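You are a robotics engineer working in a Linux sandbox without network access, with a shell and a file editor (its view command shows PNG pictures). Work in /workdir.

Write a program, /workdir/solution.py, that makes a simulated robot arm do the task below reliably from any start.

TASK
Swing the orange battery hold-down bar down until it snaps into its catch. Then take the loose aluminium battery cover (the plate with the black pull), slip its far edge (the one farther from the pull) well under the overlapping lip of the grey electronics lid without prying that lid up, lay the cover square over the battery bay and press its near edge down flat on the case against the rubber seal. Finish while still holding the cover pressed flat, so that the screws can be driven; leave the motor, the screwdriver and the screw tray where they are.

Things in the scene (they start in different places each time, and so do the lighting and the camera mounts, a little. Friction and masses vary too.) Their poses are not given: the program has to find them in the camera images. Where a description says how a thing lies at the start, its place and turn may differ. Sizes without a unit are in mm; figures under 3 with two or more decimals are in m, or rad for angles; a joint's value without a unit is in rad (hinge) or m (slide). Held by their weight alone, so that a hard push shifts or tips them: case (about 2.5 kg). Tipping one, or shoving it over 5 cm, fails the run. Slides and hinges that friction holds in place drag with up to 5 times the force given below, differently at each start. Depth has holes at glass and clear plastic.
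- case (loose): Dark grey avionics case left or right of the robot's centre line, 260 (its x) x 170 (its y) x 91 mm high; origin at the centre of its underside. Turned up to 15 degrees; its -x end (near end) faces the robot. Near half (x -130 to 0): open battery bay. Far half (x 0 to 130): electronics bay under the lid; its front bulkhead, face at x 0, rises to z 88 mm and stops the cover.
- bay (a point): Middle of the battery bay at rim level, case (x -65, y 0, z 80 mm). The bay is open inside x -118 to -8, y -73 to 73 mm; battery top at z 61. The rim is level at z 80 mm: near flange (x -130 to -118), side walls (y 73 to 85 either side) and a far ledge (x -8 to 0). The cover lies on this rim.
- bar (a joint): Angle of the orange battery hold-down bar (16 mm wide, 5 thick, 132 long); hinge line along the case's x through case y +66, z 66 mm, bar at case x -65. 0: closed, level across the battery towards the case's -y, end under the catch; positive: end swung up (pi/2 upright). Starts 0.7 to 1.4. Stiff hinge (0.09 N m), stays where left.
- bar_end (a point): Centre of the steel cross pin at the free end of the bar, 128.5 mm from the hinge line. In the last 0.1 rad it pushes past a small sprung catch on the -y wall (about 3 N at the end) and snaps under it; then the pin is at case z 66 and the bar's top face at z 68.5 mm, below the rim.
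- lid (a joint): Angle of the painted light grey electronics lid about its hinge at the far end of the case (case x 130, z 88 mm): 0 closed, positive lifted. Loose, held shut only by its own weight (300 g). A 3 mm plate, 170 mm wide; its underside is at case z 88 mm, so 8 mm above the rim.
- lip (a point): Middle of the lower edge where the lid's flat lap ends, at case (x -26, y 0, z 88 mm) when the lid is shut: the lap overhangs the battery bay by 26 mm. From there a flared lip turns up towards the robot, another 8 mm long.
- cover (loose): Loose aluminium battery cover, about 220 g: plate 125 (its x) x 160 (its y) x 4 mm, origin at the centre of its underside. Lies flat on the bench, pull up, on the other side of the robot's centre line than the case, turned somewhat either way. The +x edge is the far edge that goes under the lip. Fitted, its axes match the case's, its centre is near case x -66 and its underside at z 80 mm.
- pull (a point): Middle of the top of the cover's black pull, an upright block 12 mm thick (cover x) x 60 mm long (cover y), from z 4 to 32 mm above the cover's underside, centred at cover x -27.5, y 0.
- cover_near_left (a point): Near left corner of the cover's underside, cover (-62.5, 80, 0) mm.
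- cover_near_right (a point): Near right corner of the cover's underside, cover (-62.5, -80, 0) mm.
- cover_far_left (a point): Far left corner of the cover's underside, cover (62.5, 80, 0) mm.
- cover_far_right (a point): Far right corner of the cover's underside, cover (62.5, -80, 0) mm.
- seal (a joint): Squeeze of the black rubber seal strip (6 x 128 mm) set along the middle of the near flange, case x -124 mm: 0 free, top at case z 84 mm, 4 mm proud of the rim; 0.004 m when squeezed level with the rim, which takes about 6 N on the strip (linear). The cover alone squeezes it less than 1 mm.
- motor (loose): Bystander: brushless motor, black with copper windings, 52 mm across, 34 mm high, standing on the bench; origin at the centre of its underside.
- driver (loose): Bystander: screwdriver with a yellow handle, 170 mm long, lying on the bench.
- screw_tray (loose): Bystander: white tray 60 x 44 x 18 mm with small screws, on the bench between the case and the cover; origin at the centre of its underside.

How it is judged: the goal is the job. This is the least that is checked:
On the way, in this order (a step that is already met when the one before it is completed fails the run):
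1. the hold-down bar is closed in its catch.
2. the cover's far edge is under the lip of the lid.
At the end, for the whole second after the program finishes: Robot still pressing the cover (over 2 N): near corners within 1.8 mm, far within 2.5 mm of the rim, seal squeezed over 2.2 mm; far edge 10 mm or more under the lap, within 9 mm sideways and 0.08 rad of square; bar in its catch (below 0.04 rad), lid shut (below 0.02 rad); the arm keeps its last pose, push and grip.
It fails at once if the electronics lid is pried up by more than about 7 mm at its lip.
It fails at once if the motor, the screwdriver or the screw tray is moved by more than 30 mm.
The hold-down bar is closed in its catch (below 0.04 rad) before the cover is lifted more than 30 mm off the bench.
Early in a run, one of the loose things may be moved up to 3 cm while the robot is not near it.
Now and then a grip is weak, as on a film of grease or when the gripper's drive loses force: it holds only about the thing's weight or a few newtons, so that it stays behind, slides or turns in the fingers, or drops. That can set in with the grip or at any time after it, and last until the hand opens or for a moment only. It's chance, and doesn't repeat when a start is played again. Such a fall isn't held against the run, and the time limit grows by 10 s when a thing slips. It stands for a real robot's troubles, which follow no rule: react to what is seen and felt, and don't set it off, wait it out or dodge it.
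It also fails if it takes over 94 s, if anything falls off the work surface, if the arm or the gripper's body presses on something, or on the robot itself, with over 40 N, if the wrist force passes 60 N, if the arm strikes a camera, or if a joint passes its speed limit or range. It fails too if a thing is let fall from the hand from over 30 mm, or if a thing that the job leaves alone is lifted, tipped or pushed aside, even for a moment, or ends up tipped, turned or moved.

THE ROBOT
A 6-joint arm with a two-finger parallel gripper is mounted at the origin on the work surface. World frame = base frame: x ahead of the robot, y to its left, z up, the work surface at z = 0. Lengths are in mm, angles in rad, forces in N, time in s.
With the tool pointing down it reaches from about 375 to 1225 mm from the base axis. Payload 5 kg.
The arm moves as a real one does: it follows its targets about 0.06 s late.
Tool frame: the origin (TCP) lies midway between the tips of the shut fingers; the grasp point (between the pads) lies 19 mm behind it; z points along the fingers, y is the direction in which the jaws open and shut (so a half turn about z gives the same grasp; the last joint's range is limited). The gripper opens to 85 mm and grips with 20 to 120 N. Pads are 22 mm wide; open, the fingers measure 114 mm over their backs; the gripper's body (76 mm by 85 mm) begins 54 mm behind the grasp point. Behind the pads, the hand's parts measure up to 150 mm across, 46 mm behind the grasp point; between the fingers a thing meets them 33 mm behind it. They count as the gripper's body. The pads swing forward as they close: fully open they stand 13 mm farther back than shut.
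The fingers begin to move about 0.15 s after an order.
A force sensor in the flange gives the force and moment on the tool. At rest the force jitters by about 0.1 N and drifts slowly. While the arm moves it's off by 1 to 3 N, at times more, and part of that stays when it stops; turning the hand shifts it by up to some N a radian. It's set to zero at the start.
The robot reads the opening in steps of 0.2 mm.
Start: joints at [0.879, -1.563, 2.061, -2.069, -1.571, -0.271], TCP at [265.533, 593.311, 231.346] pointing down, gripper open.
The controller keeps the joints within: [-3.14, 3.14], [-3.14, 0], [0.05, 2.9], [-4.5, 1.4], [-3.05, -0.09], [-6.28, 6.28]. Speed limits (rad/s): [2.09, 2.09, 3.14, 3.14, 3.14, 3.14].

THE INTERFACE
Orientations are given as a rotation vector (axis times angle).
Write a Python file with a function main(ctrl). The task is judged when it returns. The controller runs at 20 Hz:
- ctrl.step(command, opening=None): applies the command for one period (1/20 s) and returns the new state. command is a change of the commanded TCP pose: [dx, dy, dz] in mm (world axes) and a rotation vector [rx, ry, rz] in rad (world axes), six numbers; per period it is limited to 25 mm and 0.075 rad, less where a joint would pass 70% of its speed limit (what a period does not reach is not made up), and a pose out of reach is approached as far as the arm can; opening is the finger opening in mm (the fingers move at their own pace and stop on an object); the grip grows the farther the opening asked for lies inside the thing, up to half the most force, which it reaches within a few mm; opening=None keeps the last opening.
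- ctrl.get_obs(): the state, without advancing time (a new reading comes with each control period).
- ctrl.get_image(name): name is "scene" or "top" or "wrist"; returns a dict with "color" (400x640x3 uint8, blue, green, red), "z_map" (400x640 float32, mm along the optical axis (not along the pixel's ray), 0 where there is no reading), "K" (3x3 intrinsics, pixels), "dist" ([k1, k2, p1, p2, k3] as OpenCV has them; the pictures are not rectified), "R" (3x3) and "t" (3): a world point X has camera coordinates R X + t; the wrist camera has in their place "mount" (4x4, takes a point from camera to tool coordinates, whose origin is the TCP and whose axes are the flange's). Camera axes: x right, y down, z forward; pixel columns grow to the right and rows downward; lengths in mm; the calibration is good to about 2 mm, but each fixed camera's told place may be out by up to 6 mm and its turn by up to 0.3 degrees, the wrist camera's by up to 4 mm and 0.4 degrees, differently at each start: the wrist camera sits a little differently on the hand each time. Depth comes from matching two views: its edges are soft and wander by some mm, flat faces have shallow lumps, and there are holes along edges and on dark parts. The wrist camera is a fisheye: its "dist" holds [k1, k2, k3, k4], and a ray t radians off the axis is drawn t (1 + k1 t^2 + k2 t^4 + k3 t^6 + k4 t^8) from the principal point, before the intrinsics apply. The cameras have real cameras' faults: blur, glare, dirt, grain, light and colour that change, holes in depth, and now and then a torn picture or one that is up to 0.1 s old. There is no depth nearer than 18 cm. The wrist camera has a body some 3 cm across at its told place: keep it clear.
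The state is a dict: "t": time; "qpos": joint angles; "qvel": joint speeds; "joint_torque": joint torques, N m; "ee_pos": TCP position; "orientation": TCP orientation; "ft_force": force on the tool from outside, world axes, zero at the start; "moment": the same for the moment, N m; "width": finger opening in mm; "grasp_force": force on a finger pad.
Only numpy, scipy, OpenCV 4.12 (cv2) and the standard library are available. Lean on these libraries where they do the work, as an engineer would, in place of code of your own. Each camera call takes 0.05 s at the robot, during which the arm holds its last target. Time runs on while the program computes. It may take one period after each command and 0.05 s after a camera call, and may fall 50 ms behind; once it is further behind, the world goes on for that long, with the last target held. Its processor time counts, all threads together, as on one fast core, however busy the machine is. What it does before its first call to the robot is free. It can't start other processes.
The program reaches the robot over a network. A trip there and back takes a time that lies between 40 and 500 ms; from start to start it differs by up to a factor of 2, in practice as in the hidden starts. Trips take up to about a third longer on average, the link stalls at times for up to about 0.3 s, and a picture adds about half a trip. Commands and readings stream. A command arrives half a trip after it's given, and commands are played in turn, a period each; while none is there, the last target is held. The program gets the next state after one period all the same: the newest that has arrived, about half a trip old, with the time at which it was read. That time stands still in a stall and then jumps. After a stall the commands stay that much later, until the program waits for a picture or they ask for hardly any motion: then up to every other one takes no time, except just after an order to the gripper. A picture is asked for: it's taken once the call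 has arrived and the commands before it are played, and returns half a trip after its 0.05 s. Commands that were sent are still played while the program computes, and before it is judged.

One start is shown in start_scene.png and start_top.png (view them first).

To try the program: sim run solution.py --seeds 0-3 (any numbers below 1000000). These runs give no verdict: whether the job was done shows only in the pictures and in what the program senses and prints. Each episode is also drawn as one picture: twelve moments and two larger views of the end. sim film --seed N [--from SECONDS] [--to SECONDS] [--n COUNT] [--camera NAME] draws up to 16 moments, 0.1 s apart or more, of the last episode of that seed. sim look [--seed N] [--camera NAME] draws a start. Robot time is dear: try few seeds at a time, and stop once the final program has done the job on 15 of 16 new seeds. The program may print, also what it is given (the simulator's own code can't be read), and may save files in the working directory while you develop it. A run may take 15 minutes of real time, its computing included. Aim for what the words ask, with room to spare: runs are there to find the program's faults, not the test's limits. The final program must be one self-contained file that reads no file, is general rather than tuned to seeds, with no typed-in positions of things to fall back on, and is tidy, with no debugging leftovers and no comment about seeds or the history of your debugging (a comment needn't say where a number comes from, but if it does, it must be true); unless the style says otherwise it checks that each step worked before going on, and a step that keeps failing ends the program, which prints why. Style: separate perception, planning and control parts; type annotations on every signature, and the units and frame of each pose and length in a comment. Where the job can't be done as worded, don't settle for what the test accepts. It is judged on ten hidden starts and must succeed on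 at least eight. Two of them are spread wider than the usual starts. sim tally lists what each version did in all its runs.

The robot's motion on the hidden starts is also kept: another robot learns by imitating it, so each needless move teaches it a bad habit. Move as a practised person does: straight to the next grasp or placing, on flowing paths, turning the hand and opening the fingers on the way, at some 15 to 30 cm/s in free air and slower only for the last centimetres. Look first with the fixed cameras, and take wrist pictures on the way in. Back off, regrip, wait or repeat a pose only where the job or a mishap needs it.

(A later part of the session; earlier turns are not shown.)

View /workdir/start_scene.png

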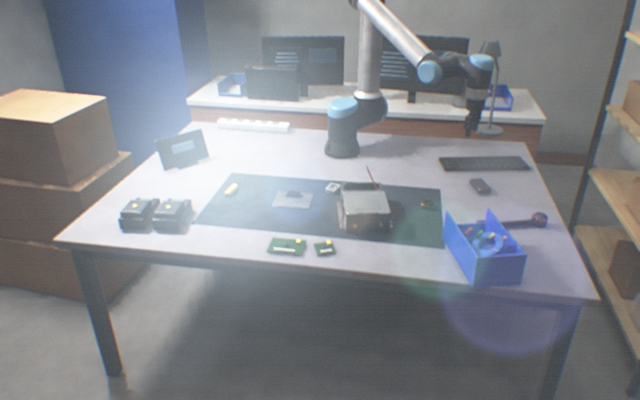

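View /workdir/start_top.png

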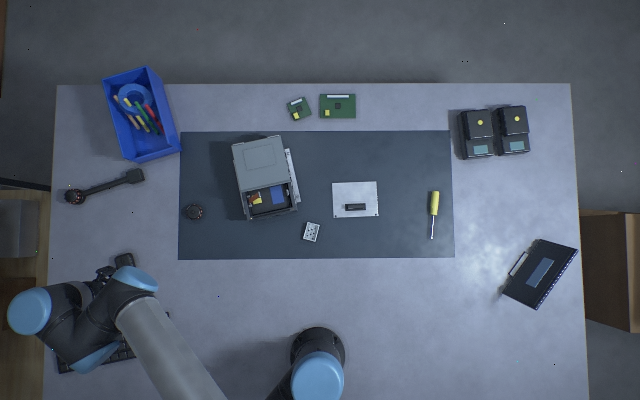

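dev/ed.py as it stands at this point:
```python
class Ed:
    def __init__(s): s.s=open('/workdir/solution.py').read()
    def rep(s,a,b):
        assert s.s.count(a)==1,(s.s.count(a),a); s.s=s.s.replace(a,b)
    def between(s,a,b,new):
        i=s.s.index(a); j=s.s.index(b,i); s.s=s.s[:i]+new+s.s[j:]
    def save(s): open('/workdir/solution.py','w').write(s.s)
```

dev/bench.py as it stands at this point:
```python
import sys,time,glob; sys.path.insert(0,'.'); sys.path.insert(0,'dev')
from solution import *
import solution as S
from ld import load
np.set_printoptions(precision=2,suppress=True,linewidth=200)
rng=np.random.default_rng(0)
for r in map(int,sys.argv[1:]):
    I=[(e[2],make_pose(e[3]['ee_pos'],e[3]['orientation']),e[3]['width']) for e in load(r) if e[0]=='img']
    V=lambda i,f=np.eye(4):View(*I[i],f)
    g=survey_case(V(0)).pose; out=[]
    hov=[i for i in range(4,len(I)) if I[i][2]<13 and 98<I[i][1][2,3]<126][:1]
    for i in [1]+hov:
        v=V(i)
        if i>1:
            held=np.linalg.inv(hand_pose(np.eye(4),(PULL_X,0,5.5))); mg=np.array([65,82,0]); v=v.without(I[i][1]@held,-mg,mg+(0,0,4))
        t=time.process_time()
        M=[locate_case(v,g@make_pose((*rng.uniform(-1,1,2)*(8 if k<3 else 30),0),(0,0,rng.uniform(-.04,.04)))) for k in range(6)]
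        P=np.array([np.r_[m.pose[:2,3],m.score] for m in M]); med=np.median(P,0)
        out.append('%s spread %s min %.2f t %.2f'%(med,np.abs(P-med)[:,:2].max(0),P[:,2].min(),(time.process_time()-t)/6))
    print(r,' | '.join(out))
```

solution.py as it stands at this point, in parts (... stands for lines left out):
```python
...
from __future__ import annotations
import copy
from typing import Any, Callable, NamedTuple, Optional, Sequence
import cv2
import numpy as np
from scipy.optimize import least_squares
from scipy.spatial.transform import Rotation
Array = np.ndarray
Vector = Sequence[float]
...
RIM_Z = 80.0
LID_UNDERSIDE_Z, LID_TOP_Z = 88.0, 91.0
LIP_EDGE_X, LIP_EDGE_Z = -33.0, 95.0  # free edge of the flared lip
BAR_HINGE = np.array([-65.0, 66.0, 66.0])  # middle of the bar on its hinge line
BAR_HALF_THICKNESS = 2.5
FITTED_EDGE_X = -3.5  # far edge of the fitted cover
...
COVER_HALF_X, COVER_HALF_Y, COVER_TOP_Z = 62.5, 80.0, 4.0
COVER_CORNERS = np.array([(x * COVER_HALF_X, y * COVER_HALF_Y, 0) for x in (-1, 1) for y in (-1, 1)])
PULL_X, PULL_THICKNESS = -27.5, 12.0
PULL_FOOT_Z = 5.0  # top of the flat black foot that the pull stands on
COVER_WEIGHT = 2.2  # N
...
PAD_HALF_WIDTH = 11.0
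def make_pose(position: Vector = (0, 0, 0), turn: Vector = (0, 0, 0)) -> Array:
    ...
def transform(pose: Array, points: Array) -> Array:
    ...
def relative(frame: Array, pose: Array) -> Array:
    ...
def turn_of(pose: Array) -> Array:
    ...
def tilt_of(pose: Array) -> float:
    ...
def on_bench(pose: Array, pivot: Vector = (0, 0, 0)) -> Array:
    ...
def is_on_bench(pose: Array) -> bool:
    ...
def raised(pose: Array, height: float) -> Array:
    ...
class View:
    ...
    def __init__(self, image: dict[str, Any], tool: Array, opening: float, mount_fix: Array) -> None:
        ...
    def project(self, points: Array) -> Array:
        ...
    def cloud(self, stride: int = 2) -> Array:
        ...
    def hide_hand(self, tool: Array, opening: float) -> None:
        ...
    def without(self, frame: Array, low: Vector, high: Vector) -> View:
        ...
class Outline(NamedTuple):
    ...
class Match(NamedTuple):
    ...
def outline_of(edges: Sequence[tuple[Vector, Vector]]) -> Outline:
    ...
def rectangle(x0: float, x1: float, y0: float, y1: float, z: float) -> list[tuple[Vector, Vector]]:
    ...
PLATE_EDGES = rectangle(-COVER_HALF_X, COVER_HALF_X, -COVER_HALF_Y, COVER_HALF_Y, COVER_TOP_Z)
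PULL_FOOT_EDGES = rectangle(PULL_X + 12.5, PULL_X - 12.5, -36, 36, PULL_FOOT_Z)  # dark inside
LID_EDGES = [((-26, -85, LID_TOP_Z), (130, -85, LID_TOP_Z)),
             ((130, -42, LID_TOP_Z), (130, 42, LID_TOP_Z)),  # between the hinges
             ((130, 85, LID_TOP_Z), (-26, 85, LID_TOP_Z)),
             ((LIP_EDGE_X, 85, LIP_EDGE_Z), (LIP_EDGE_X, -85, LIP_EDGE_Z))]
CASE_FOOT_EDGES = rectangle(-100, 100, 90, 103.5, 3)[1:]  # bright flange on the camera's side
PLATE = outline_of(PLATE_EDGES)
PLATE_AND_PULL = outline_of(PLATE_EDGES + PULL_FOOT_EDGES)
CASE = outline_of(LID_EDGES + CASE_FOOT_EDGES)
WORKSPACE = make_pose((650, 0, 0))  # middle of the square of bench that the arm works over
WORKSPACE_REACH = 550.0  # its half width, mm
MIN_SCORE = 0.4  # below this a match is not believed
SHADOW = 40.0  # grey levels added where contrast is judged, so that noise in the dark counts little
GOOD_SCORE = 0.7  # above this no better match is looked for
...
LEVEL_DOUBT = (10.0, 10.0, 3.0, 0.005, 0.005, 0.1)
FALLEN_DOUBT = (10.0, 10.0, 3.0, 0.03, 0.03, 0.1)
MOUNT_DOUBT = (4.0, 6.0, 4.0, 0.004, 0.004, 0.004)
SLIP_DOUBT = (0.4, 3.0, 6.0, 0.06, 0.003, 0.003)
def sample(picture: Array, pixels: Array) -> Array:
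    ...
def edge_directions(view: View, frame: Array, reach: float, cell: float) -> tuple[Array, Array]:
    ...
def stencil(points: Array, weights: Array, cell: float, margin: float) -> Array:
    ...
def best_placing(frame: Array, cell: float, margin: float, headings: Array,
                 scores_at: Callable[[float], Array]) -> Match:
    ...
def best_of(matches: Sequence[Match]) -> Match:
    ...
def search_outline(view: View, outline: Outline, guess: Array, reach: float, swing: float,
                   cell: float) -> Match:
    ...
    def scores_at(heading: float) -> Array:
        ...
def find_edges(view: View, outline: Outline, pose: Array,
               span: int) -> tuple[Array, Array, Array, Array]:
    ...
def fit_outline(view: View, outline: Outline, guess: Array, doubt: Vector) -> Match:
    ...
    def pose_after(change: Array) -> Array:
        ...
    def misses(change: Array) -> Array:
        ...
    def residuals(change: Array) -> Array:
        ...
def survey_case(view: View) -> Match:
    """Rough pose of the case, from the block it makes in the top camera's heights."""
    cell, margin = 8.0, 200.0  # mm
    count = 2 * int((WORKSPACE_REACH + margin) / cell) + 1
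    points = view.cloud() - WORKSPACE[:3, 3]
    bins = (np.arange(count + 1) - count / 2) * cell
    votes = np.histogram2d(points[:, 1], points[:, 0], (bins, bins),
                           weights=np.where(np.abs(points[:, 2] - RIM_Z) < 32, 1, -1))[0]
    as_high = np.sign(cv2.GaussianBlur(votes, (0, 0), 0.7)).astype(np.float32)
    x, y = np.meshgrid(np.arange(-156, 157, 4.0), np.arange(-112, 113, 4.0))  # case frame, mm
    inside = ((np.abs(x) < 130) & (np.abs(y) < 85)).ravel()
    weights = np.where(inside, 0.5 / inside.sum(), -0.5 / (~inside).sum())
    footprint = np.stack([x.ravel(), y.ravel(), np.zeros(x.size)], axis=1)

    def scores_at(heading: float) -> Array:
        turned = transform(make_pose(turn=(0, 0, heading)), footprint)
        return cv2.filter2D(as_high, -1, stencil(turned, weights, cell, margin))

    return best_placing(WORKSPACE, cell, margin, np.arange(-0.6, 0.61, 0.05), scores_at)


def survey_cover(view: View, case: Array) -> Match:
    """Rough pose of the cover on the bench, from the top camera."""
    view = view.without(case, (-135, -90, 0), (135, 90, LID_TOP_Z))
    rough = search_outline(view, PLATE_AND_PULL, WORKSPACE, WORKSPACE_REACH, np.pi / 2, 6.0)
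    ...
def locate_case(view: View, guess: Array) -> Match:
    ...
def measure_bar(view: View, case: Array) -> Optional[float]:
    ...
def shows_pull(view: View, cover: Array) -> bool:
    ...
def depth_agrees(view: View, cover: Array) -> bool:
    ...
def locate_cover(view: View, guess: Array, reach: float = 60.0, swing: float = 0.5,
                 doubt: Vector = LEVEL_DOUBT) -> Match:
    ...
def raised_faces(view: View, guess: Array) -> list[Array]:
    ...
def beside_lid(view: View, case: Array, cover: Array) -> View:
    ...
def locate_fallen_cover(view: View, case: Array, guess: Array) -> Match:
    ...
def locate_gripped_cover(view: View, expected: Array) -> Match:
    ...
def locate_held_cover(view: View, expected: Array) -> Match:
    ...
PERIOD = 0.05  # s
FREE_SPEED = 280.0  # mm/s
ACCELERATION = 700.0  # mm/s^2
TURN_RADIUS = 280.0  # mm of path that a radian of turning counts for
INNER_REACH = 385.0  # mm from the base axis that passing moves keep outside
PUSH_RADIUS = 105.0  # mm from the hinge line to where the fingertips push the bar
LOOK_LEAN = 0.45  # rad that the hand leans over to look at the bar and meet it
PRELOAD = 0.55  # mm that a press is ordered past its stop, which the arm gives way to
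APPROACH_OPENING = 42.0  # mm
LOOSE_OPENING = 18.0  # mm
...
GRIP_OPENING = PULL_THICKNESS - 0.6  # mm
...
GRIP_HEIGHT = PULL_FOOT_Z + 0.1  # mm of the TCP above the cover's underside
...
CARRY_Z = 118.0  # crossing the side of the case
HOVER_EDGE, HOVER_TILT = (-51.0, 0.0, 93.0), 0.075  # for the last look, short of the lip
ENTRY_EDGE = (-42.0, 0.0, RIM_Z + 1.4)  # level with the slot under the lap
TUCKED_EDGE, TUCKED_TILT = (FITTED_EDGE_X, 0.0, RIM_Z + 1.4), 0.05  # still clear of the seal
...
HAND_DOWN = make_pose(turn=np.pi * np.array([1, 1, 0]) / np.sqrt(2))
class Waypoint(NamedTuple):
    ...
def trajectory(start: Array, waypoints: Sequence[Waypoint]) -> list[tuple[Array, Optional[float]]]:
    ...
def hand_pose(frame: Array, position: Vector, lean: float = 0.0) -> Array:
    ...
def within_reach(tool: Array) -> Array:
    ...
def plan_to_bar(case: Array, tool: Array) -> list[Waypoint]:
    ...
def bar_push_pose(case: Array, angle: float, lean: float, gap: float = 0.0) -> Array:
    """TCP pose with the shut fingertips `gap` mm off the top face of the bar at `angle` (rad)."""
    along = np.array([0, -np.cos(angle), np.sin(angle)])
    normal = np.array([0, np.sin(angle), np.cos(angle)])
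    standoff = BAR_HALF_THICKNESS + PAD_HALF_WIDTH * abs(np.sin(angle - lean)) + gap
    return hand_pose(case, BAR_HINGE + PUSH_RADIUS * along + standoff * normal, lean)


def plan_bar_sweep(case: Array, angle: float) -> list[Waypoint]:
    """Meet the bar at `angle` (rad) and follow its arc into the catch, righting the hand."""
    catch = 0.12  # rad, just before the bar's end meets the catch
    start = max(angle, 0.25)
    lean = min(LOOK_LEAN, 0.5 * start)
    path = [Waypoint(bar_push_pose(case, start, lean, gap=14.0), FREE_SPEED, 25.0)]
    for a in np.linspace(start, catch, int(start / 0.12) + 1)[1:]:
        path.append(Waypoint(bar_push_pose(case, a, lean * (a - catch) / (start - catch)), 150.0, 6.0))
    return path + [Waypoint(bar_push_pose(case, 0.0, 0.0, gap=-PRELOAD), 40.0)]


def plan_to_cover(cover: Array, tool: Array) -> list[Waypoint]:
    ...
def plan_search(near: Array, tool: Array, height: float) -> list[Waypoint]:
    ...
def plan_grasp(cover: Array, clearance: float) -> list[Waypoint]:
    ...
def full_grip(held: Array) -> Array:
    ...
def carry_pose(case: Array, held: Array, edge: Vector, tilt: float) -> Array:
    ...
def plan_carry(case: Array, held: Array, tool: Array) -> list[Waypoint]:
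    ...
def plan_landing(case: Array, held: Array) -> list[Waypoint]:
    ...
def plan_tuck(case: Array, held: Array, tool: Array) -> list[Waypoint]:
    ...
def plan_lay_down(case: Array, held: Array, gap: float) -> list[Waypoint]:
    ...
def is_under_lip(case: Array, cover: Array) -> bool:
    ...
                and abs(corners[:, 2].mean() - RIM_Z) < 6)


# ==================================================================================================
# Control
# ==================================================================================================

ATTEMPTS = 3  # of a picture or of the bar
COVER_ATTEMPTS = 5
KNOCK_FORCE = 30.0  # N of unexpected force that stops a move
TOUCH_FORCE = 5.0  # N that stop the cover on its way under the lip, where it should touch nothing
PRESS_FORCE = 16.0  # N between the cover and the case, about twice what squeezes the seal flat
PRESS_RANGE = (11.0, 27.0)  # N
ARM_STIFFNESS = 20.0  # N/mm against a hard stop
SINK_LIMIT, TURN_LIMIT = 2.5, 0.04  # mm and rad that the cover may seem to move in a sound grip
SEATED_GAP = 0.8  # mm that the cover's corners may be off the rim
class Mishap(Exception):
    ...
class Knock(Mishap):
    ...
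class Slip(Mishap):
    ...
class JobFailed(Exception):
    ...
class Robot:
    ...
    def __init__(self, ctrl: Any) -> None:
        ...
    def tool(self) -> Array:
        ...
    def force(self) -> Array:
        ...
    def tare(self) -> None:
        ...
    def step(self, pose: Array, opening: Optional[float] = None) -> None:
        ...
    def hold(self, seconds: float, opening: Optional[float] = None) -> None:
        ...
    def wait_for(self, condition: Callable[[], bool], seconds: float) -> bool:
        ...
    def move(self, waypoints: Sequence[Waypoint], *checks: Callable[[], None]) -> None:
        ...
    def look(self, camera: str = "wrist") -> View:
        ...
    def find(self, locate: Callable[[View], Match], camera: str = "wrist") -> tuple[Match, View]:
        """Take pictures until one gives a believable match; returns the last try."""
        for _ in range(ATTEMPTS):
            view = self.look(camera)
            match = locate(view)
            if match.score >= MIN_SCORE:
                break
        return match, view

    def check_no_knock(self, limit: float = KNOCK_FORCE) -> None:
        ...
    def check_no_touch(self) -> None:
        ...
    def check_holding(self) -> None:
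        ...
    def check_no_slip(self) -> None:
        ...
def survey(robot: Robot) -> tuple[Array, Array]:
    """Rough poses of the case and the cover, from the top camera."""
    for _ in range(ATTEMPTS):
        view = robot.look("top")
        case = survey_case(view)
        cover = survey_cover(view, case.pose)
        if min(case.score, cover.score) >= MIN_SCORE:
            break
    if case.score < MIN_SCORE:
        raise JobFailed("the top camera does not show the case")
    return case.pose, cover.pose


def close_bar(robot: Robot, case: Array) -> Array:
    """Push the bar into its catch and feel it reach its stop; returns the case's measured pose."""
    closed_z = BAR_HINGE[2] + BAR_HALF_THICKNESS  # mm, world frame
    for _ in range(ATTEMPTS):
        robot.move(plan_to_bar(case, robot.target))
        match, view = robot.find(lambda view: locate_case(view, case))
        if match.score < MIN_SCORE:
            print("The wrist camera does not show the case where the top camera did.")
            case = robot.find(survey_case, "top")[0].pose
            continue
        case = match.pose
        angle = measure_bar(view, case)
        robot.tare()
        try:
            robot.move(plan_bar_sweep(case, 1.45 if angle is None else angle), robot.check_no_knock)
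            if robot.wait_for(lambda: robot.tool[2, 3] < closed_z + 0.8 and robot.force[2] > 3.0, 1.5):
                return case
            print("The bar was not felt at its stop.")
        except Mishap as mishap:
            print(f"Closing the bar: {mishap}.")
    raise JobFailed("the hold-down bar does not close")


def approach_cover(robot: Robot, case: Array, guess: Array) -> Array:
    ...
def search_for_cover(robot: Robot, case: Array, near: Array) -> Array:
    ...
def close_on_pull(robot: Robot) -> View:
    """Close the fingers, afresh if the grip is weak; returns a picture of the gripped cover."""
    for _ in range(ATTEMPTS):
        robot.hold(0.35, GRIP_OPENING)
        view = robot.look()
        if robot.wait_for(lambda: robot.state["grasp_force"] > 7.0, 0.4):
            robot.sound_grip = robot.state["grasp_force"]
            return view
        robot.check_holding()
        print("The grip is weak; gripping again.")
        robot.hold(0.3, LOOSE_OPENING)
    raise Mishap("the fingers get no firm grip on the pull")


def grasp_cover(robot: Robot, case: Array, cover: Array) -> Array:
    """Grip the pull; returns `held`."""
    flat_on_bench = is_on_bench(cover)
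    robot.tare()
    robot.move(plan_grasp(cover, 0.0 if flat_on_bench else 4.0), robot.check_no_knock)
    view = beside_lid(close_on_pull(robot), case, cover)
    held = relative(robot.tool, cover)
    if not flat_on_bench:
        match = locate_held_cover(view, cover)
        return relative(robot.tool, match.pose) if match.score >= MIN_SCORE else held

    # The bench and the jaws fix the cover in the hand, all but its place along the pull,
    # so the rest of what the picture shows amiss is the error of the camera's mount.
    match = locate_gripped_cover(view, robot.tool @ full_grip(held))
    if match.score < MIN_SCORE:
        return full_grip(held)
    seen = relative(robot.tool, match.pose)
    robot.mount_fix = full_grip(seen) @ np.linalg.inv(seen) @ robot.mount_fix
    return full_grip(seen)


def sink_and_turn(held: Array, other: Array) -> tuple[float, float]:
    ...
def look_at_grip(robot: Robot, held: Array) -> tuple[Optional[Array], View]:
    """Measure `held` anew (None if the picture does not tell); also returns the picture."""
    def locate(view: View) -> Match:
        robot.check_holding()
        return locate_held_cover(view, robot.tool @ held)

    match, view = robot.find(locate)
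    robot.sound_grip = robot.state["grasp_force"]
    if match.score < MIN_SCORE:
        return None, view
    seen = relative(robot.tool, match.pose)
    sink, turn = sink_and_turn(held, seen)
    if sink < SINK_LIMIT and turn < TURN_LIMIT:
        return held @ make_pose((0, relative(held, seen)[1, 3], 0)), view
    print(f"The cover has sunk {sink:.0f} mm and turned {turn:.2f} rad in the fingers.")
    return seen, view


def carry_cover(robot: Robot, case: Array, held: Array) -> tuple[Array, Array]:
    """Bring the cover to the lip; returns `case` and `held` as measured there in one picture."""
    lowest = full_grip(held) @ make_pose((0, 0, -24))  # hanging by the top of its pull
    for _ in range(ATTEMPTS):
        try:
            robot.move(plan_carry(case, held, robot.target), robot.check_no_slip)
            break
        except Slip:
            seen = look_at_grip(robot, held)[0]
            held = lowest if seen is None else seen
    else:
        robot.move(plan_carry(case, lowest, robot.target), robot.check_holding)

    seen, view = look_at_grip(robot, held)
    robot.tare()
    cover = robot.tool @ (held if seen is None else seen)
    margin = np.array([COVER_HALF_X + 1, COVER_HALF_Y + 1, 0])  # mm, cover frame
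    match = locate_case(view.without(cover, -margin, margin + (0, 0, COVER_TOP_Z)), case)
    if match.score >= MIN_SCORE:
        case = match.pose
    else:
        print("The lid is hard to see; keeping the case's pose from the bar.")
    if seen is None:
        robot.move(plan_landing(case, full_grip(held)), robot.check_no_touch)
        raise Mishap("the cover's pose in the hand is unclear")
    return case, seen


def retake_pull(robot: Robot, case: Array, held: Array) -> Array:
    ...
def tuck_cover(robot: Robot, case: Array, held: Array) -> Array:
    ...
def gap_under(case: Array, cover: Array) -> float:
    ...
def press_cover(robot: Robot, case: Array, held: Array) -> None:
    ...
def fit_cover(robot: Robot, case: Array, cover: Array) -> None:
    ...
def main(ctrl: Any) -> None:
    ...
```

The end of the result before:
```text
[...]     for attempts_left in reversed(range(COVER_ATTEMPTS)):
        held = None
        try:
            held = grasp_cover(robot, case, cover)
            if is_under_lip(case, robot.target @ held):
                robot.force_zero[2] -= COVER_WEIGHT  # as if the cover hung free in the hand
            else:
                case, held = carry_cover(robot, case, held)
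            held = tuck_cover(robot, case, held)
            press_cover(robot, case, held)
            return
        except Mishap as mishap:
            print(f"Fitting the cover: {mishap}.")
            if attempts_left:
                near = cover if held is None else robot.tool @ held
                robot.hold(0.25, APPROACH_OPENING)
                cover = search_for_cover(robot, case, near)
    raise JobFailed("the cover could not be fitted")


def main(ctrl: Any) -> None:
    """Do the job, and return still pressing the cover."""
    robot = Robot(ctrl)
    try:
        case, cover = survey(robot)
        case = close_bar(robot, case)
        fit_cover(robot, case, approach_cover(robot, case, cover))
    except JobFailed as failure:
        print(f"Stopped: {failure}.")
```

```bash
cd /workdir; python3 - <<'E'
import sys; sys.path.insert(0,'dev')
from ed import Ed
e=Ed()
e.rep('''    return best_placing(WORKSPACE, cell, margin, np.arange(-0.6, 0.61, 0.05), scores_at)
''','''    best = best_placing(WORKSPACE, cell, margin, np.arange(-0.6, 0.61, 0.05), scores_at)
    return Match(best.pose, max(best.score - 0.4, 0.0) / 0.6)  # clutter alone reaches about 0.4
''')
e.rep('''        if min(case.score, cover.score) >= MIN_SCORE:
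            break
    if case.score < MIN_SCORE:
        raise JobFailed("the top camera does not show the case")
    return case.pose, cover.pose
''','''        if min(case.score, cover.score) >= MIN_SCORE:
            return case.pose, cover.pose
    raise JobFailed(f"the top camera does not show the {'case' if case.score < MIN_SCORE else 'cover'}")
''')
e.rep('''            case = robot.find(survey_case, "top")[0].pose
            continue
''','''            match = robot.find(survey_case, "top")[0]
            if match.score >= MIN_SCORE:
                case = match.pose
            continue
''')
e.rep('''robot.force[2] > 3.0, 1.5):''','''robot.force[2] > 3.0, 2.0):''')
e.rep("robot.hold(0.35, GRIP_OPENING)","robot.hold(0.4, GRIP_OPENING)")
e.rep('''    """Measure `held` anew (None if the picture does not tell); also returns the picture."""''','''    """Measure `held` anew (None if it has slipped and cannot be seen); also returns the picture."""''')
e.rep('''    robot.sound_grip = robot.state["grasp_force"]
    if match.score < MIN_SCORE:
        return None, view
''','''    if match.score < MIN_SCORE:
        return (held if robot.state["grasp_force"] > 0.95 * robot.sound_grip else None), view
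    robot.sound_grip = robot.state["grasp_force"]
''')
e.between("def carry_cover","    seen, view = look_at_grip(robot, held)\n    robot.tare()",'''def bring_to_lip(robot: Robot, case: Array, held: Array) -> Array:
    """Carry the cover over, stopping to see how it hangs if it is felt to slip; returns `held`."""
    for _ in range(ATTEMPTS):
        try:
            robot.move(plan_carry(case, held, robot.target), robot.check_no_slip)
            return held
        except Slip:
            seen = look_at_grip(robot, held)[0]
            if seen is None:
                break
            held = seen
    lowest = full_grip(held) @ make_pose((0, 0, -24))  # tool frame: hanging by the top of its pull
    robot.move(plan_carry(case, lowest, robot.target), robot.check_holding)
    return held


def carry_cover(robot: Robot, case: Array, held: Array) -> tuple[Array, Array]:
    """Bring the cover to the lip; returns `case` and `held` as measured there in one picture."""
    held = bring_to_lip(robot, case, held)
''')
e.rep("ATTEMPTS = 3  # of a picture or of the bar\nCOVER_ATTEMPTS = 5","ATTEMPTS = 3  # of a picture or of a single step\nCOVER_ATTEMPTS = 5  # of taking and fitting the cover")
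e.rep('''    for _ in range(ATTEMPTS):
        robot.move(plan_to_bar(case, robot.target))''','''
    def bar_is_closed() -> bool:
        return bool(robot.tool[2, 3] < closed_z + 0.8 and robot.force[2] > 3.0)

    for _ in range(ATTEMPTS):
        robot.move(plan_to_bar(case, robot.target))''')
e.rep("robot.wait_for(lambda: robot.tool[2, 3] < closed_z + 0.8 and robot.force[2] > 3.0, 2.0)","robot.wait_for(bar_is_closed, 2.0)")
e.rep('''            robot.move(plan_bar_sweep(case, 1.45 if angle is None else angle), robot.check_no_knock)''','''            robot.move(plan_bar_sweep(case, angle), robot.check_no_knock)''')
e.rep('''def plan_bar_sweep(case: Array, angle: float) -> list[Waypoint]:
    """Meet the bar at `angle` (rad) and follow its arc into the catch, righting the hand."""
    catch = 0.12  # rad, just before the bar's end meets the catch
    start = max(angle, 0.25)
''','''def plan_bar_sweep(case: Array, angle: Optional[float]) -> list[Waypoint]:
    """Meet the bar at `angle` (rad; upright if unknown) and follow its arc into the catch."""
    catch = 0.12  # rad, just before the bar's end meets the catch
    start = 1.5 if angle is None else max(angle, 0.25)  # rad
''')
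e.save()
E
awk 'length>105{print FILENAME": "FNR": "length}' solution.py; python3 -c "import solution"; sed -n '1,/^# Control/p' solution.py | sed -n '185,640p'
```

```text
    """Edges (mm) of a level rectangle, anticlockwise if x0 < x1 and y0 < y1."""
    corners = [(x0, y0, z), (x1, y0, z), (x1, y1, z), (x0, y1, z)]
    return list(zip(corners, corners[1:] + corners[:1]))


PLATE_EDGES = rectangle(-COVER_HALF_X, COVER_HALF_X, -COVER_HALF_Y, COVER_HALF_Y, COVER_TOP_Z)
PULL_FOOT_EDGES = rectangle(PULL_X + 12.5, PULL_X - 12.5, -36, 36, PULL_FOOT_Z)  # dark inside
LID_EDGES = [((-26, -85, LID_TOP_Z), (130, -85, LID_TOP_Z)),
             ((130, -42, LID_TOP_Z), (130, 42, LID_TOP_Z)),  # between the hinges
             ((130, 85, LID_TOP_Z), (-26, 85, LID_TOP_Z)),
             ((LIP_EDGE_X, 85, LIP_EDGE_Z), (LIP_EDGE_X, -85, LIP_EDGE_Z))]
CASE_FOOT_EDGES = rectangle(-100, 100, 90, 103.5, 3)[1:]  # bright flange on the camera's side
PLATE = outline_of(PLATE_EDGES)
PLATE_AND_PULL = outline_of(PLATE_EDGES + PULL_FOOT_EDGES)
CASE = outline_of(LID_EDGES + CASE_FOOT_EDGES)

WORKSPACE = make_pose((650, 0, 0))  # middle of the square of bench that the arm works over
WORKSPACE_REACH = 550.0  # its half width, mm
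MIN_SCORE = 0.4  # below this a match is not believed
SHADOW = 40.0  # grey levels added where contrast is judged, so that noise in the dark counts little
GOOD_SCORE = 0.7  # above this no better match is looked for

# How far a first guess may be out along (mm) and about (rad) the thing's own x, y and z.
LEVEL_DOUBT = (10.0, 10.0, 3.0, 0.005, 0.005, 0.1)
FALLEN_DOUBT = (10.0, 10.0, 3.0, 0.03, 0.03, 0.1)
MOUNT_DOUBT = (4.0, 6.0, 4.0, 0.004, 0.004, 0.004)
SLIP_DOUBT = (0.4, 3.0, 6.0, 0.06, 0.003, 0.003)


def sample(picture: Array, pixels: Array) -> Array:
    """Interpolated values of a picture at pixels (rows, columns, 2); 0 outside it."""
    return cv2.remap(picture, pixels.astype(np.float32), None, cv2.INTER_LINEAR)


def edge_directions(view: View, frame: Array, reach: float, cell: float) -> tuple[Array, Array]:
    """Brightness slopes (at most 1) along x and y on a square grid in the xy plane of `frame`.

    reach: half width of the grid, and cell: its spacing, in mm.
    """
    count = 2 * int(reach / cell) + 1
    knots = cv2.resize(np.arange(count, dtype=np.float32)[None], (count // 4, 1))[0]
    x, y = np.meshgrid(*[(knots - count // 2) * cell] * 2)
    pixels = view.project(transform(frame, np.dstack([x, y, np.zeros_like(x)])))
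    pixels = cv2.resize(pixels, (count, count))
    flat = cv2.GaussianBlur(90 * np.log(sample(view.grey, pixels) + SHADOW), (0, 0), 1.0)
    clear = cv2.erode(sample(view.clear, pixels), np.ones((3, 3)))
    slope_x, slope_y = (cv2.Sobel(flat, cv2.CV_32F, *axis) / 8 for axis in ((1, 0), (0, 1)))
    scale = clear / (np.hypot(slope_x, slope_y) + 6.0)
    return slope_x * scale, slope_y * scale


def stencil(points: Array, weights: Array, cell: float, margin: float) -> Array:
    """Filter kernel (spacing `cell`, half width `margin`, mm) with weights at points (mm)."""
    half = int(margin / cell)
    kernel = np.zeros((2 * half + 1, 2 * half + 1), np.float32)
    index = np.rint(points[:, :2] / cell).astype(int) + half
    np.add.at(kernel, (index[:, 1], index[:, 0]), weights)
    return kernel


def best_placing(frame: Array, cell: float, margin: float, headings: Array,
                 scores_at: Callable[[float], Array]) -> Match:
    """Best pose on a grid (spacing `cell`, mm) about `frame`, `margin` mm clear of its border."""
    best = Match(frame, -np.inf)
    border = int(margin / cell)
    for heading in headings:
        scores = scores_at(heading)[border:-border, border:-border]
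        _, score, _, peak = cv2.minMaxLoc(scores)
        if score > best.score:
            x, y = (np.array(peak) - len(scores) // 2) * cell
            best = Match(frame @ make_pose((x, y, 0), (0, 0, heading)), score)
    return best


def best_of(matches: Sequence[Match]) -> Match:
    """The match with the highest score."""
    return max(matches, key=lambda match: match.score)


def search_outline(view: View, outline: Outline, guess: Array, reach: float, swing: float,
                   cell: float) -> Match:
    """Slide (by `reach`, in steps of `cell`, mm) and turn (by `swing`, rad) an outline to match."""
    centre = (outline.points.min(axis=0) + outline.points.max(axis=0)) / 2 * (1, 1, 0)
    points = outline.points - centre
    margin = np.linalg.norm(points[:, :2], axis=1).max() + 2 * cell
    frame = guess @ make_pose(centre)
    level = np.round(points[:, 2] / 10 + 0.2)
    layers = []
    for on in (level == value for value in np.unique(level)):
        plane = frame @ make_pose((0, 0, points[on, 2].mean()))
        layers.append((on, edge_directions(view, plane, reach + margin, cell)))

    def scores_at(heading: float) -> Array:
        turn = make_pose(turn=(0, 0, heading))
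        turned, inward = transform(turn, points), transform(turn, outline.inward) / len(points)
        return sum(cv2.filter2D(slopes[axis], -1, stencil(turned[on], inward[on, axis], cell, margin))
                   for on, slopes in layers for axis in (0, 1))

    headings = np.linspace(-swing, swing, 2 * int(np.ceil(swing * margin / cell / 2.5)) + 1)
    best = best_placing(frame, cell, margin, headings, scores_at)
    return Match(best.pose @ make_pose(-centre), best.score)


def find_edges(view: View, outline: Outline, pose: Array,
               span: int) -> tuple[Array, Array, Array, Array]:
    """Look up to `span` pixels across each point of the outline for its edge.

    Returns the edge pixels, the unit normals there, the edges' contrasts (0 where none was found)
    and which points were in sight.
    """
    pixels = view.project(transform(pose, outline.points))
    along = view.project(transform(pose, outline.points + outline.along)) - pixels
    inward = view.project(transform(pose, outline.points + outline.inward)) - pixels
    along /= np.linalg.norm(along, axis=1, keepdims=True) + 1e-9
    normals = along[:, ::-1] * (1, -1)
    normals *= np.sign(np.sum(normals * inward, axis=1, keepdims=True))
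    offsets = np.arange(-span - 1.0, span + 1.1, 0.5)
    tracks = pixels[:, None] + offsets[:, None] * normals[:, None]
    profiles = sum(sample(view.grey, tracks + k * along[:, None]) for k in (-1, 0, 1)) / 3
    slopes = cv2.GaussianBlur(profiles[:, 2:] - profiles[:, :-2], (5, 1), 1.0)
    before, top, after = slopes[:, :-2], slopes[:, 1:-1], slopes[:, 2:]
    is_edge = (top > 5.0) & (top >= np.maximum(before, after))
    contrasts = is_edge * top / (profiles[:, 2:-2] + SHADOW)
    shifts = offsets[2:-2] + 0.25 * (after - before) / np.maximum(2 * top - before - after, 1e-3)
    best = np.arange(len(pixels)), contrasts.argmax(axis=1)
    in_sight = sample(view.clear, tracks).min(axis=1) > 0
    return pixels + shifts[best][:, None] * normals, normals, contrasts[best] * in_sight, in_sight


def fit_outline(view: View, outline: Outline, guess: Array, doubt: Vector) -> Match:
    """Fit an outline to the picture's edges, allowing for bright faces looking a little large."""
    centre = outline.points.mean(axis=0)
    change = np.zeros(7)  # of the pose, in units of the doubt, and of the bloom

    def pose_after(change: Array) -> Array:
        step = change[:6] * doubt
        return guess @ make_pose(centre + step[:3], step[3:]) @ make_pose(-centre)

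    def misses(change: Array) -> Array:
        pixels = view.project(transform(pose_after(change), outline.points[found]))
        bloom = 0.15 + 0.3 * change[6]  # pixels
        return np.sum((pixels - edges[found]) * normals[found], axis=1) - bloom

    def residuals(change: Array) -> Array:
        miss = misses(change)
        return np.r_[miss / np.sqrt(1 + (miss / tolerance) ** 2), change]

    for span, tolerance in ((6, 4.0), (4, 1.5), (2, 0.8)):  # pixels
        edges, normals, contrasts, in_sight = find_edges(view, outline, pose_after(change), span)
        found = contrasts > 0
        if found.sum() < 25:
            return Match(guess, 0.0)
        change = least_squares(residuals, change, method="lm", max_nfev=60, ftol=1e-3).x
    close = np.abs(misses(change)) < 1.0
    sides_seen = np.sum(np.bincount(outline.side[found][close], minlength=1) >= 6)
    support = np.minimum(0.5 + 2 * contrasts[found][close], 1).sum()  # faint edges count half
    return Match(pose_after(change), support / in_sight.sum() if sides_seen >= 3 else 0.0)


def survey_case(view: View) -> Match:
    """Rough pose of the case, from the block it makes in the top camera's heights."""
    cell, margin = 8.0, 200.0  # mm
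    count = 2 * int((WORKSPACE_REACH + margin) / cell) + 1
    points = view.cloud() - WORKSPACE[:3, 3]
    bins = (np.arange(count + 1) - count / 2) * cell
    votes = np.histogram2d(points[:, 1], points[:, 0], (bins, bins),
                           weights=np.where(np.abs(points[:, 2] - RIM_Z) < 32, 1, -1))[0]
    as_high = np.sign(cv2.GaussianBlur(votes, (0, 0), 0.7)).astype(np.float32)
    x, y = np.meshgrid(np.arange(-156, 157, 4.0), np.arange(-112, 113, 4.0))  # case frame, mm
    inside = ((np.abs(x) < 130) & (np.abs(y) < 85)).ravel()
    weights = np.where(inside, 0.5 / inside.sum(), -0.5 / (~inside).sum())
    footprint = np.stack([x.ravel(), y.ravel(), np.zeros(x.size)], axis=1)

    def scores_at(heading: float) -> Array:
        turned = transform(make_pose(turn=(0, 0, heading)), footprint)
        return cv2.filter2D(as_high, -1, stencil(turned, weights, cell, margin))

    best = best_placing(WORKSPACE, cell, margin, np.arange(-0.6, 0.61, 0.05), scores_at)
    return Match(best.pose, max(best.score - 0.4, 0.0) / 0.6)  # clutter alone reaches about 0.4


def survey_cover(view: View, case: Array) -> Match:
    """Rough pose of the cover on the bench, from the top camera."""
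    view = view.without(case, (-135, -90, 0), (135, 90, LID_TOP_Z))
    rough = search_outline(view, PLATE_AND_PULL, WORKSPACE, WORKSPACE_REACH, np.pi / 2, 6.0)
    return search_outline(view, PLATE_AND_PULL, rough.pose, 12.0, 0.12, 3.0)


def locate_case(view: View, guess: Array) -> Match:
    """Pose of the case near a guess, from a wrist picture."""
    rough = search_outline(view, CASE, guess, 55.0, 0.2, 3.0)
    match = best_of([fit_outline(view, CASE, start, LEVEL_DOUBT) for start in (guess, rough.pose)])
    # The bend of the lip looks much like its free edge: of two such lines, take the nearer.
    nearer = fit_outline(view, CASE, match.pose @ make_pose((-6, 0, 0)), LEVEL_DOUBT)
    if nearer.score > 0.9 * match.score:
        match = nearer
    return Match(on_bench(match.pose, (LIP_EDGE_X, 40, LID_TOP_Z)), match.score)


def measure_bar(view: View, case: Array) -> Optional[float]:
    """Angle (rad) of the hold-down bar from the depth of its top face, if there is any."""
    points = transform(np.linalg.inv(case), view.cloud()) - BAR_HINGE
    radius = np.hypot(points[:, 1], points[:, 2])
    angle = np.arctan2(points[:, 2], -points[:, 1])
    on_bar = ((np.abs(points[:, 0]) < 7) & (radius > 45) & (radius < 120)
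              & (points[:, 2] > -1) & (angle < 1.7))
    if on_bar.sum() < 15:
        return None
    return float(np.percentile(angle[on_bar] - BAR_HALF_THICKNESS / radius[on_bar], 70))


def shows_pull(view: View, cover: Array) -> bool:
    """Whether the picture is darker where the pull should be than on the plate beside it."""
    pull = np.linspace((PULL_X, -22, 18), (PULL_X, 22, 18), 12)
    plate = np.linspace((10, -50, COVER_TOP_Z), (10, 50, COVER_TOP_Z), 12)
    pixels = view.project(transform(cover, np.stack([pull, plate])))
    on_pull, on_plate = np.median(sample(view.grey, pixels), axis=1)
    return bool(on_pull < 0.85 * on_plate)


def depth_agrees(view: View, cover: Array) -> bool:
    """Whether the depth, where there is any, puts a surface where the plate should be."""
    grid = np.meshgrid(np.linspace(-5, 50, 6), np.linspace(-65, 65, 10), [COVER_TOP_Z])
    points = transform(cover, np.stack(grid, axis=-1).reshape(1, -1, 3))
    depth = cv2.remap(view.depth, view.project(points).astype(np.float32), None, cv2.INTER_NEAREST)
    errors = (depth - transform(view.to_camera, points)[..., 2])[depth > 0]  # mm
    return len(errors) < 5 or bool(np.median(np.abs(errors)) < 12.0)


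def locate_cover(view: View, guess: Array, reach: float = 60.0, swing: float = 0.5,
                 doubt: Vector = LEVEL_DOUBT) -> Match:
    """Pose of the cover within `reach` (mm) and `swing` (rad) of a guess, in the guess's plane."""
    rough = search_outline(view, PLATE_AND_PULL, guess, reach, swing, 4.0)
    rough = search_outline(view, PLATE_AND_PULL, rough.pose, 6.0, 0.06, 2.0)
    match = fit_outline(view, PLATE, rough.pose, doubt)
    in_sight = sample(view.clear, view.project(transform(match.pose, PLATE.points))[None]).mean()
    could_be_lid = match.pose[2, 3] > RIM_Z - 20 and not shows_pull(view, match.pose)
    plausible = in_sight > 0.55 and not could_be_lid and depth_agrees(view, match.pose)
    return match if plausible else Match(match.pose, 0.0)


def raised_faces(view: View, guess: Array) -> list[Array]:
    """For each large flat face above the bench near a guess, the pose of a cover with that face."""
    points = view.cloud(3)
    points = points[(np.linalg.norm(points - guess[:3, 3], axis=1) < 280)
                    & (points[:, 2] > 8) & (points[:, 2] < 170)]
    random = np.random.default_rng(0)
    poses = []
    while len(points) > 200 and len(poses) < 5:
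        a, b, c = points[random.integers(len(points), size=(3, 300))]
        normals = np.cross(b - a, c - a)
        normals /= np.linalg.norm(normals, axis=1, keepdims=True) + 1e-9
        inliers = np.abs(normals @ points.T - np.sum(normals * a, axis=1)[:, None]) < 2.0
        on_face = inliers[np.argmax(inliers.sum(axis=1) * (np.abs(normals[:, 2]) > 0.45))]
        if on_face.sum() < 150:
            break
        centre = points[on_face].mean(axis=0)
        normal = np.linalg.svd(points[on_face] - centre, full_matrices=False)[2][2]
        lean = Rotation.align_vectors([normal * np.sign(normal[2])], [(0, 0, 1)])[0].as_rotvec()
        poses.append(make_pose(centre, lean) @ make_pose((0, 0, -COVER_TOP_Z), turn_of(guess)))
        points = points[~on_face]
    return poses


def beside_lid(view: View, case: Array, cover: Array) -> View:
    """The view, ignoring the lid if the cover is low enough to be partly behind it."""
    if cover[2, 3] > LID_UNDERSIDE_Z:
        return view
    return view.without(case, (LIP_EDGE_X - 5, -87, LID_UNDERSIDE_Z), (132, 87, LIP_EDGE_Z))


def locate_fallen_cover(view: View, case: Array, guess: Array) -> Match:
    """Pose of a cover that came down near a guess: on the bench, on something or leaning."""
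    guess = on_bench(guess)
    matches = [locate_cover(beside_lid(view, case, face), face, 90.0, 2.0, FALLEN_DOUBT)
               for face in raised_faces(view, guess)]
    flat = locate_cover(beside_lid(view, case, guess), guess, 170.0, 2.0)
    best = best_of([flat] + matches)
    if tilt_of(best.pose) < 0.03 and abs(best.pose[2, 3]) < 6.0:
        return Match(on_bench(best.pose), best.score)
    return best


def locate_gripped_cover(view: View, expected: Array) -> Match:
    """Pose of a cover that sits square in the jaws, a few mm from where it is expected."""
    rough = search_outline(view, PLATE_AND_PULL, expected, 12.0, 0.0, 1.5)
    return best_of([fit_outline(view, PLATE_AND_PULL, start, MOUNT_DOUBT)
                    for start in (expected, rough.pose)])


def locate_held_cover(view: View, expected: Array) -> Match:
    """Pose of the cover in the hand, where it may have sunk or turned between the pads."""
    match = fit_outline(view, PLATE_AND_PULL, expected, SLIP_DOUBT)
    if match.score >= GOOD_SCORE:
        return match
    pads = np.array([PULL_X, 0, 20.0])  # cover frame, mm
    slips = [expected @ make_pose(pads - (0, 0, sink), (roll, 0, 0)) @ make_pose(-pads)
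             for sink in np.arange(0, 25, 4.0) for roll in np.arange(-0.3, 0.31, 0.1)]
    roughs = sorted((search_outline(view, PLATE_AND_PULL, slip, 6.0, 0.0, 3.0) for slip in slips),
                    key=lambda rough: -rough.score)
    return best_of([match] + [fit_outline(view, PLATE_AND_PULL, rough.pose, SLIP_DOUBT)
                              for rough in roughs[:3]])


# ==================================================================================================
# Planning
# ==================================================================================================

PERIOD = 0.05  # s
FREE_SPEED = 280.0  # mm/s
ACCELERATION = 700.0  # mm/s^2
TURN_RADIUS = 280.0  # mm of path that a radian of turning counts for
INNER_REACH = 385.0  # mm from the base axis that passing moves keep outside

PUSH_RADIUS = 105.0  # mm from the hinge line to where the fingertips push the bar
LOOK_LEAN = 0.45  # rad that the hand leans over to look at the bar and meet it
PRELOAD = 0.55  # mm that a press is ordered past its stop, which the arm gives way to

APPROACH_OPENING = 42.0  # mm
LOOSE_OPENING = 18.0  # mm
# A light grip: under a flat push the pull slides in the pads before the wrist is overloaded.
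GRIP_OPENING = PULL_THICKNESS - 0.6  # mm
# The fingertips reach down to the pull's foot, so they press on it directly, not by friction.
GRIP_HEIGHT = PULL_FOOT_Z + 0.1  # mm of the TCP above the cover's underside

# Middle of the underside of the cover's far edge (mm, case frame), and the cover's tilt there.
CARRY_Z = 118.0  # crossing the side of the case
HOVER_EDGE, HOVER_TILT = (-51.0, 0.0, 93.0), 0.075  # for the last look, short of the lip
ENTRY_EDGE = (-42.0, 0.0, RIM_Z + 1.4)  # level with the slot under the lap
TUCKED_EDGE, TUCKED_TILT = (FITTED_EDGE_X, 0.0, RIM_Z + 1.4), 0.05  # still clear of the seal

# Tool axes in the case or cover frame: pointing down, jaws along x, camera on the +y side.
HAND_DOWN = make_pose(turn=np.pi * np.array([1, 1, 0]) / np.sqrt(2))


class Waypoint(NamedTuple):
    """A corner or the end of a move."""

    pose: Array  # of the TCP, world frame
    speed: float  # mm/s on the way to it
    blend: float = 0.0  # mm before and after it over which the corner is rounded
    opening: Optional[float] = None  # mm, ordered on the way to it


def trajectory(start: Array, waypoints: Sequence[Waypoint]) -> list[tuple[Array, Optional[float]]]:
    """TCP pose and finger order (mm) for each period of one flowing move, from rest to rest."""
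    poses = [start] + [waypoint.pose for waypoint in waypoints]
    nodes = np.array([np.r_[p[:3, 3], TURN_RADIUS * turn_of(p @ np.linalg.inv(start))] for p in poses])
    lengths = np.linalg.norm(np.diff(nodes, axis=0), axis=1) + 1e-9
    directions = np.diff(nodes, axis=0) / lengths[:, None]
    knots = np.r_[0, np.cumsum(lengths)]
    along = np.linspace(0, knots[-1], int(knots[-1] / 0.5) + 5)
    leg = np.minimum(np.searchsorted(knots, along, side="right") - 1, len(waypoints) - 1)
    path = nodes[leg] + (along - knots[leg])[:, None] * directions[leg]
    limit = np.array([waypoint.speed for waypoint in waypoints], float)[leg]

    # Round each corner with a parabola, and slow down as much as its bend needs.
    for i, waypoint in enumerate(waypoints[:-1]):
        blend = max(min(waypoint.blend, 0.9 * lengths[i], 0.9 * lengths[i + 1]), 1e-3)
        bend = directions[i + 1] - directions[i]
        depth = np.maximum(blend - np.abs(along - knots[i + 1]), 0)
        path += (depth ** 2 / (4 * blend))[:, None] * bend
        fastest = np.sqrt(2 * ACCELERATION * max(blend, 1.0) / (np.linalg.norm(bend) + 1e-9))
        limit[depth > 0] = np.minimum(limit[depth > 0], fastest)

    # The fastest speeds within the limits and the acceleration, lightly smoothed in time.
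    steps = np.linalg.norm(np.diff(path, axis=0), axis=1) + 1e-9
    gain = 2 * ACCELERATION * np.r_[0, np.cumsum(steps)]
    squared = np.minimum.accumulate(np.r_[0, limit[1:-1] ** 2, 0] - gain) + gain
    squared = np.minimum.accumulate((squared + gain)[::-1])[::-1] - gain
    speed = np.sqrt(np.maximum(squared, 0))
    times = np.r_[0, np.cumsum(2 * steps / (speed[:-1] + speed[1:] + 1e-9))]
    ticks = np.arange(-1, np.ceil(times[-1] / PERIOD) + 3) * PERIOD
    index = np.convolve(np.interp(ticks, times, np.arange(len(path))), np.ones(3) / 3, "valid")
    samples = np.stack([np.interp(index, np.arange(len(path)), column) for column in path.T], axis=1)
    attitude = make_pose(turn=turn_of(start))
    return [(make_pose(s[:3], s[3:] / TURN_RADIUS) @ attitude, waypoints[leg[int(i)]].opening)
            for s, i in zip(samples, index)]


def hand_pose(frame: Array, position: Vector, lean: float = 0.0) -> Array:
    """TCP pose at a position (mm) in `frame`, the fingertips leaning (rad) towards its -y."""
    return frame @ make_pose(position, (-lean, 0, 0)) @ HAND_DOWN


def within_reach(tool: Array) -> Array:
    """The TCP pose, moved out from the base axis if it is too near it."""
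    moved = tool.copy()
    moved[:2, 3] *= max(1.0, INNER_REACH / np.linalg.norm(tool[:2, 3]))
    return moved


def plan_to_bar(case: Array, tool: Array) -> list[Waypoint]:
    """Shut the fingers on the way to a stop behind the bar, with the whole case in sight."""
    goal = hand_pose(case, (BAR_HINGE[0], 85, 225), LOOK_LEAN)
    if tool[2, 3] < 200.0:
        passing = raised(tool, 200.0 - tool[2, 3])
    else:
        line = np.linspace(tool[:3, 3], goal[:3, 3], 11)[1:-1]
        nearest = np.argmin(np.linalg.norm(line[:, :2], axis=1))
        turn = (nearest + 1) / 10 * turn_of(goal @ np.linalg.inv(tool))
        passing = within_reach(make_pose(line[nearest], turn) @ make_pose(turn=turn_of(tool)))
    return [Waypoint(passing, FREE_SPEED, 80.0, 0.0), Waypoint(goal, FREE_SPEED)]


def bar_push_pose(case: Array, angle: float, lean: float, gap: float = 0.0) -> Array:
    """TCP pose with the shut fingertips `gap` mm off the top face of the bar at `angle` (rad)."""
    along = np.array([0, -np.cos(angle), np.sin(angle)])
    normal = np.array([0, np.sin(angle), np.cos(angle)])
    standoff = BAR_HALF_THICKNESS + PAD_HALF_WIDTH * abs(np.sin(angle - lean)) + gap
    return hand_pose(case, BAR_HINGE + PUSH_RADIUS * along + standoff * normal, lean)


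def plan_bar_sweep(case: Array, angle: Optional[float]) -> list[Waypoint]:
    """Meet the bar at `angle` (rad; upright if unknown) and follow its arc into the catch."""
    catch = 0.12  # rad, just before the bar's end meets the catch
    start = 1.5 if angle is None else max(angle, 0.25)  # rad
    lean = min(LOOK_LEAN, 0.5 * start)
    path = [Waypoint(bar_push_pose(case, start, lean, gap=14.0), FREE_SPEED, 25.0)]
    for a in np.linspace(start, catch, int(start / 0.12) + 1)[1:]:
        path.append(Waypoint(bar_push_pose(case, a, lean * (a - catch) / (start - catch)), 150.0, 6.0))
    return path + [Waypoint(bar_push_pose(case, 0.0, 0.0, gap=-PRELOAD), 40.0)]


def plan_to_cover(cover: Array, tool: Array) -> list[Waypoint]:
    """Rise out of the battery bay and cross to a stop above the pull, opening the fingers."""
    return [Waypoint(raised(tool, LIP_EDGE_Z - tool[2, 3]), FREE_SPEED),
            Waypoint(raised(tool, 145.0 - tool[2, 3]), FREE_SPEED, 45.0, APPROACH_OPENING),
            Waypoint(hand_pose(cover, (PULL_X, 0, 115)), FREE_SPEED, opening=APPROACH_OPENING)]


def plan_search(near: Array, tool: Array, height: float) -> list[Waypoint]:
    """Rise to `height` (mm, world z) with open fingers, to look down on a cover's likely pose."""
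    goal = within_reach(hand_pose(on_bench(near), (-10, -35, height)))
    path = [Waypoint(goal, FREE_SPEED, opening=APPROACH_OPENING)]
    if tool[2, 3] < 140.0:
        path.insert(0, Waypoint(raised(tool, 150.0 - tool[2, 3]), FREE_SPEED, 25.0, APPROACH_OPENING))
    return path


def plan_grasp(cover: Array, clearance: float) -> list[Waypoint]:
    """Come down with the jaws either side of the pull, to `clearance` mm short of the full depth."""
    depth = GRIP_HEIGHT + clearance
    return [Waypoint(hand_pose(cover, (PULL_X, 0, 62)), FREE_SPEED, 25.0, APPROACH_OPENING),
            Waypoint(hand_pose(cover, (PULL_X, 0, depth + 14)), 200.0),
            Waypoint(hand_pose(cover, (PULL_X, 0, depth)), 80.0)]


def full_grip(held: Array) -> Array:
    """The cover's pose in the tool frame, gripped square and deep at the same place on the pull."""
    along_pull = np.linalg.inv(held)[1, 3]  # mm, cover frame
    return np.linalg.inv(hand_pose(np.eye(4), (PULL_X, along_pull, GRIP_HEIGHT)))


def carry_pose(case: Array, held: Array, edge: Vector, tilt: float) -> Array:
    """TCP pose that puts the middle of the cover's far edge at `edge` (mm, case frame).
```

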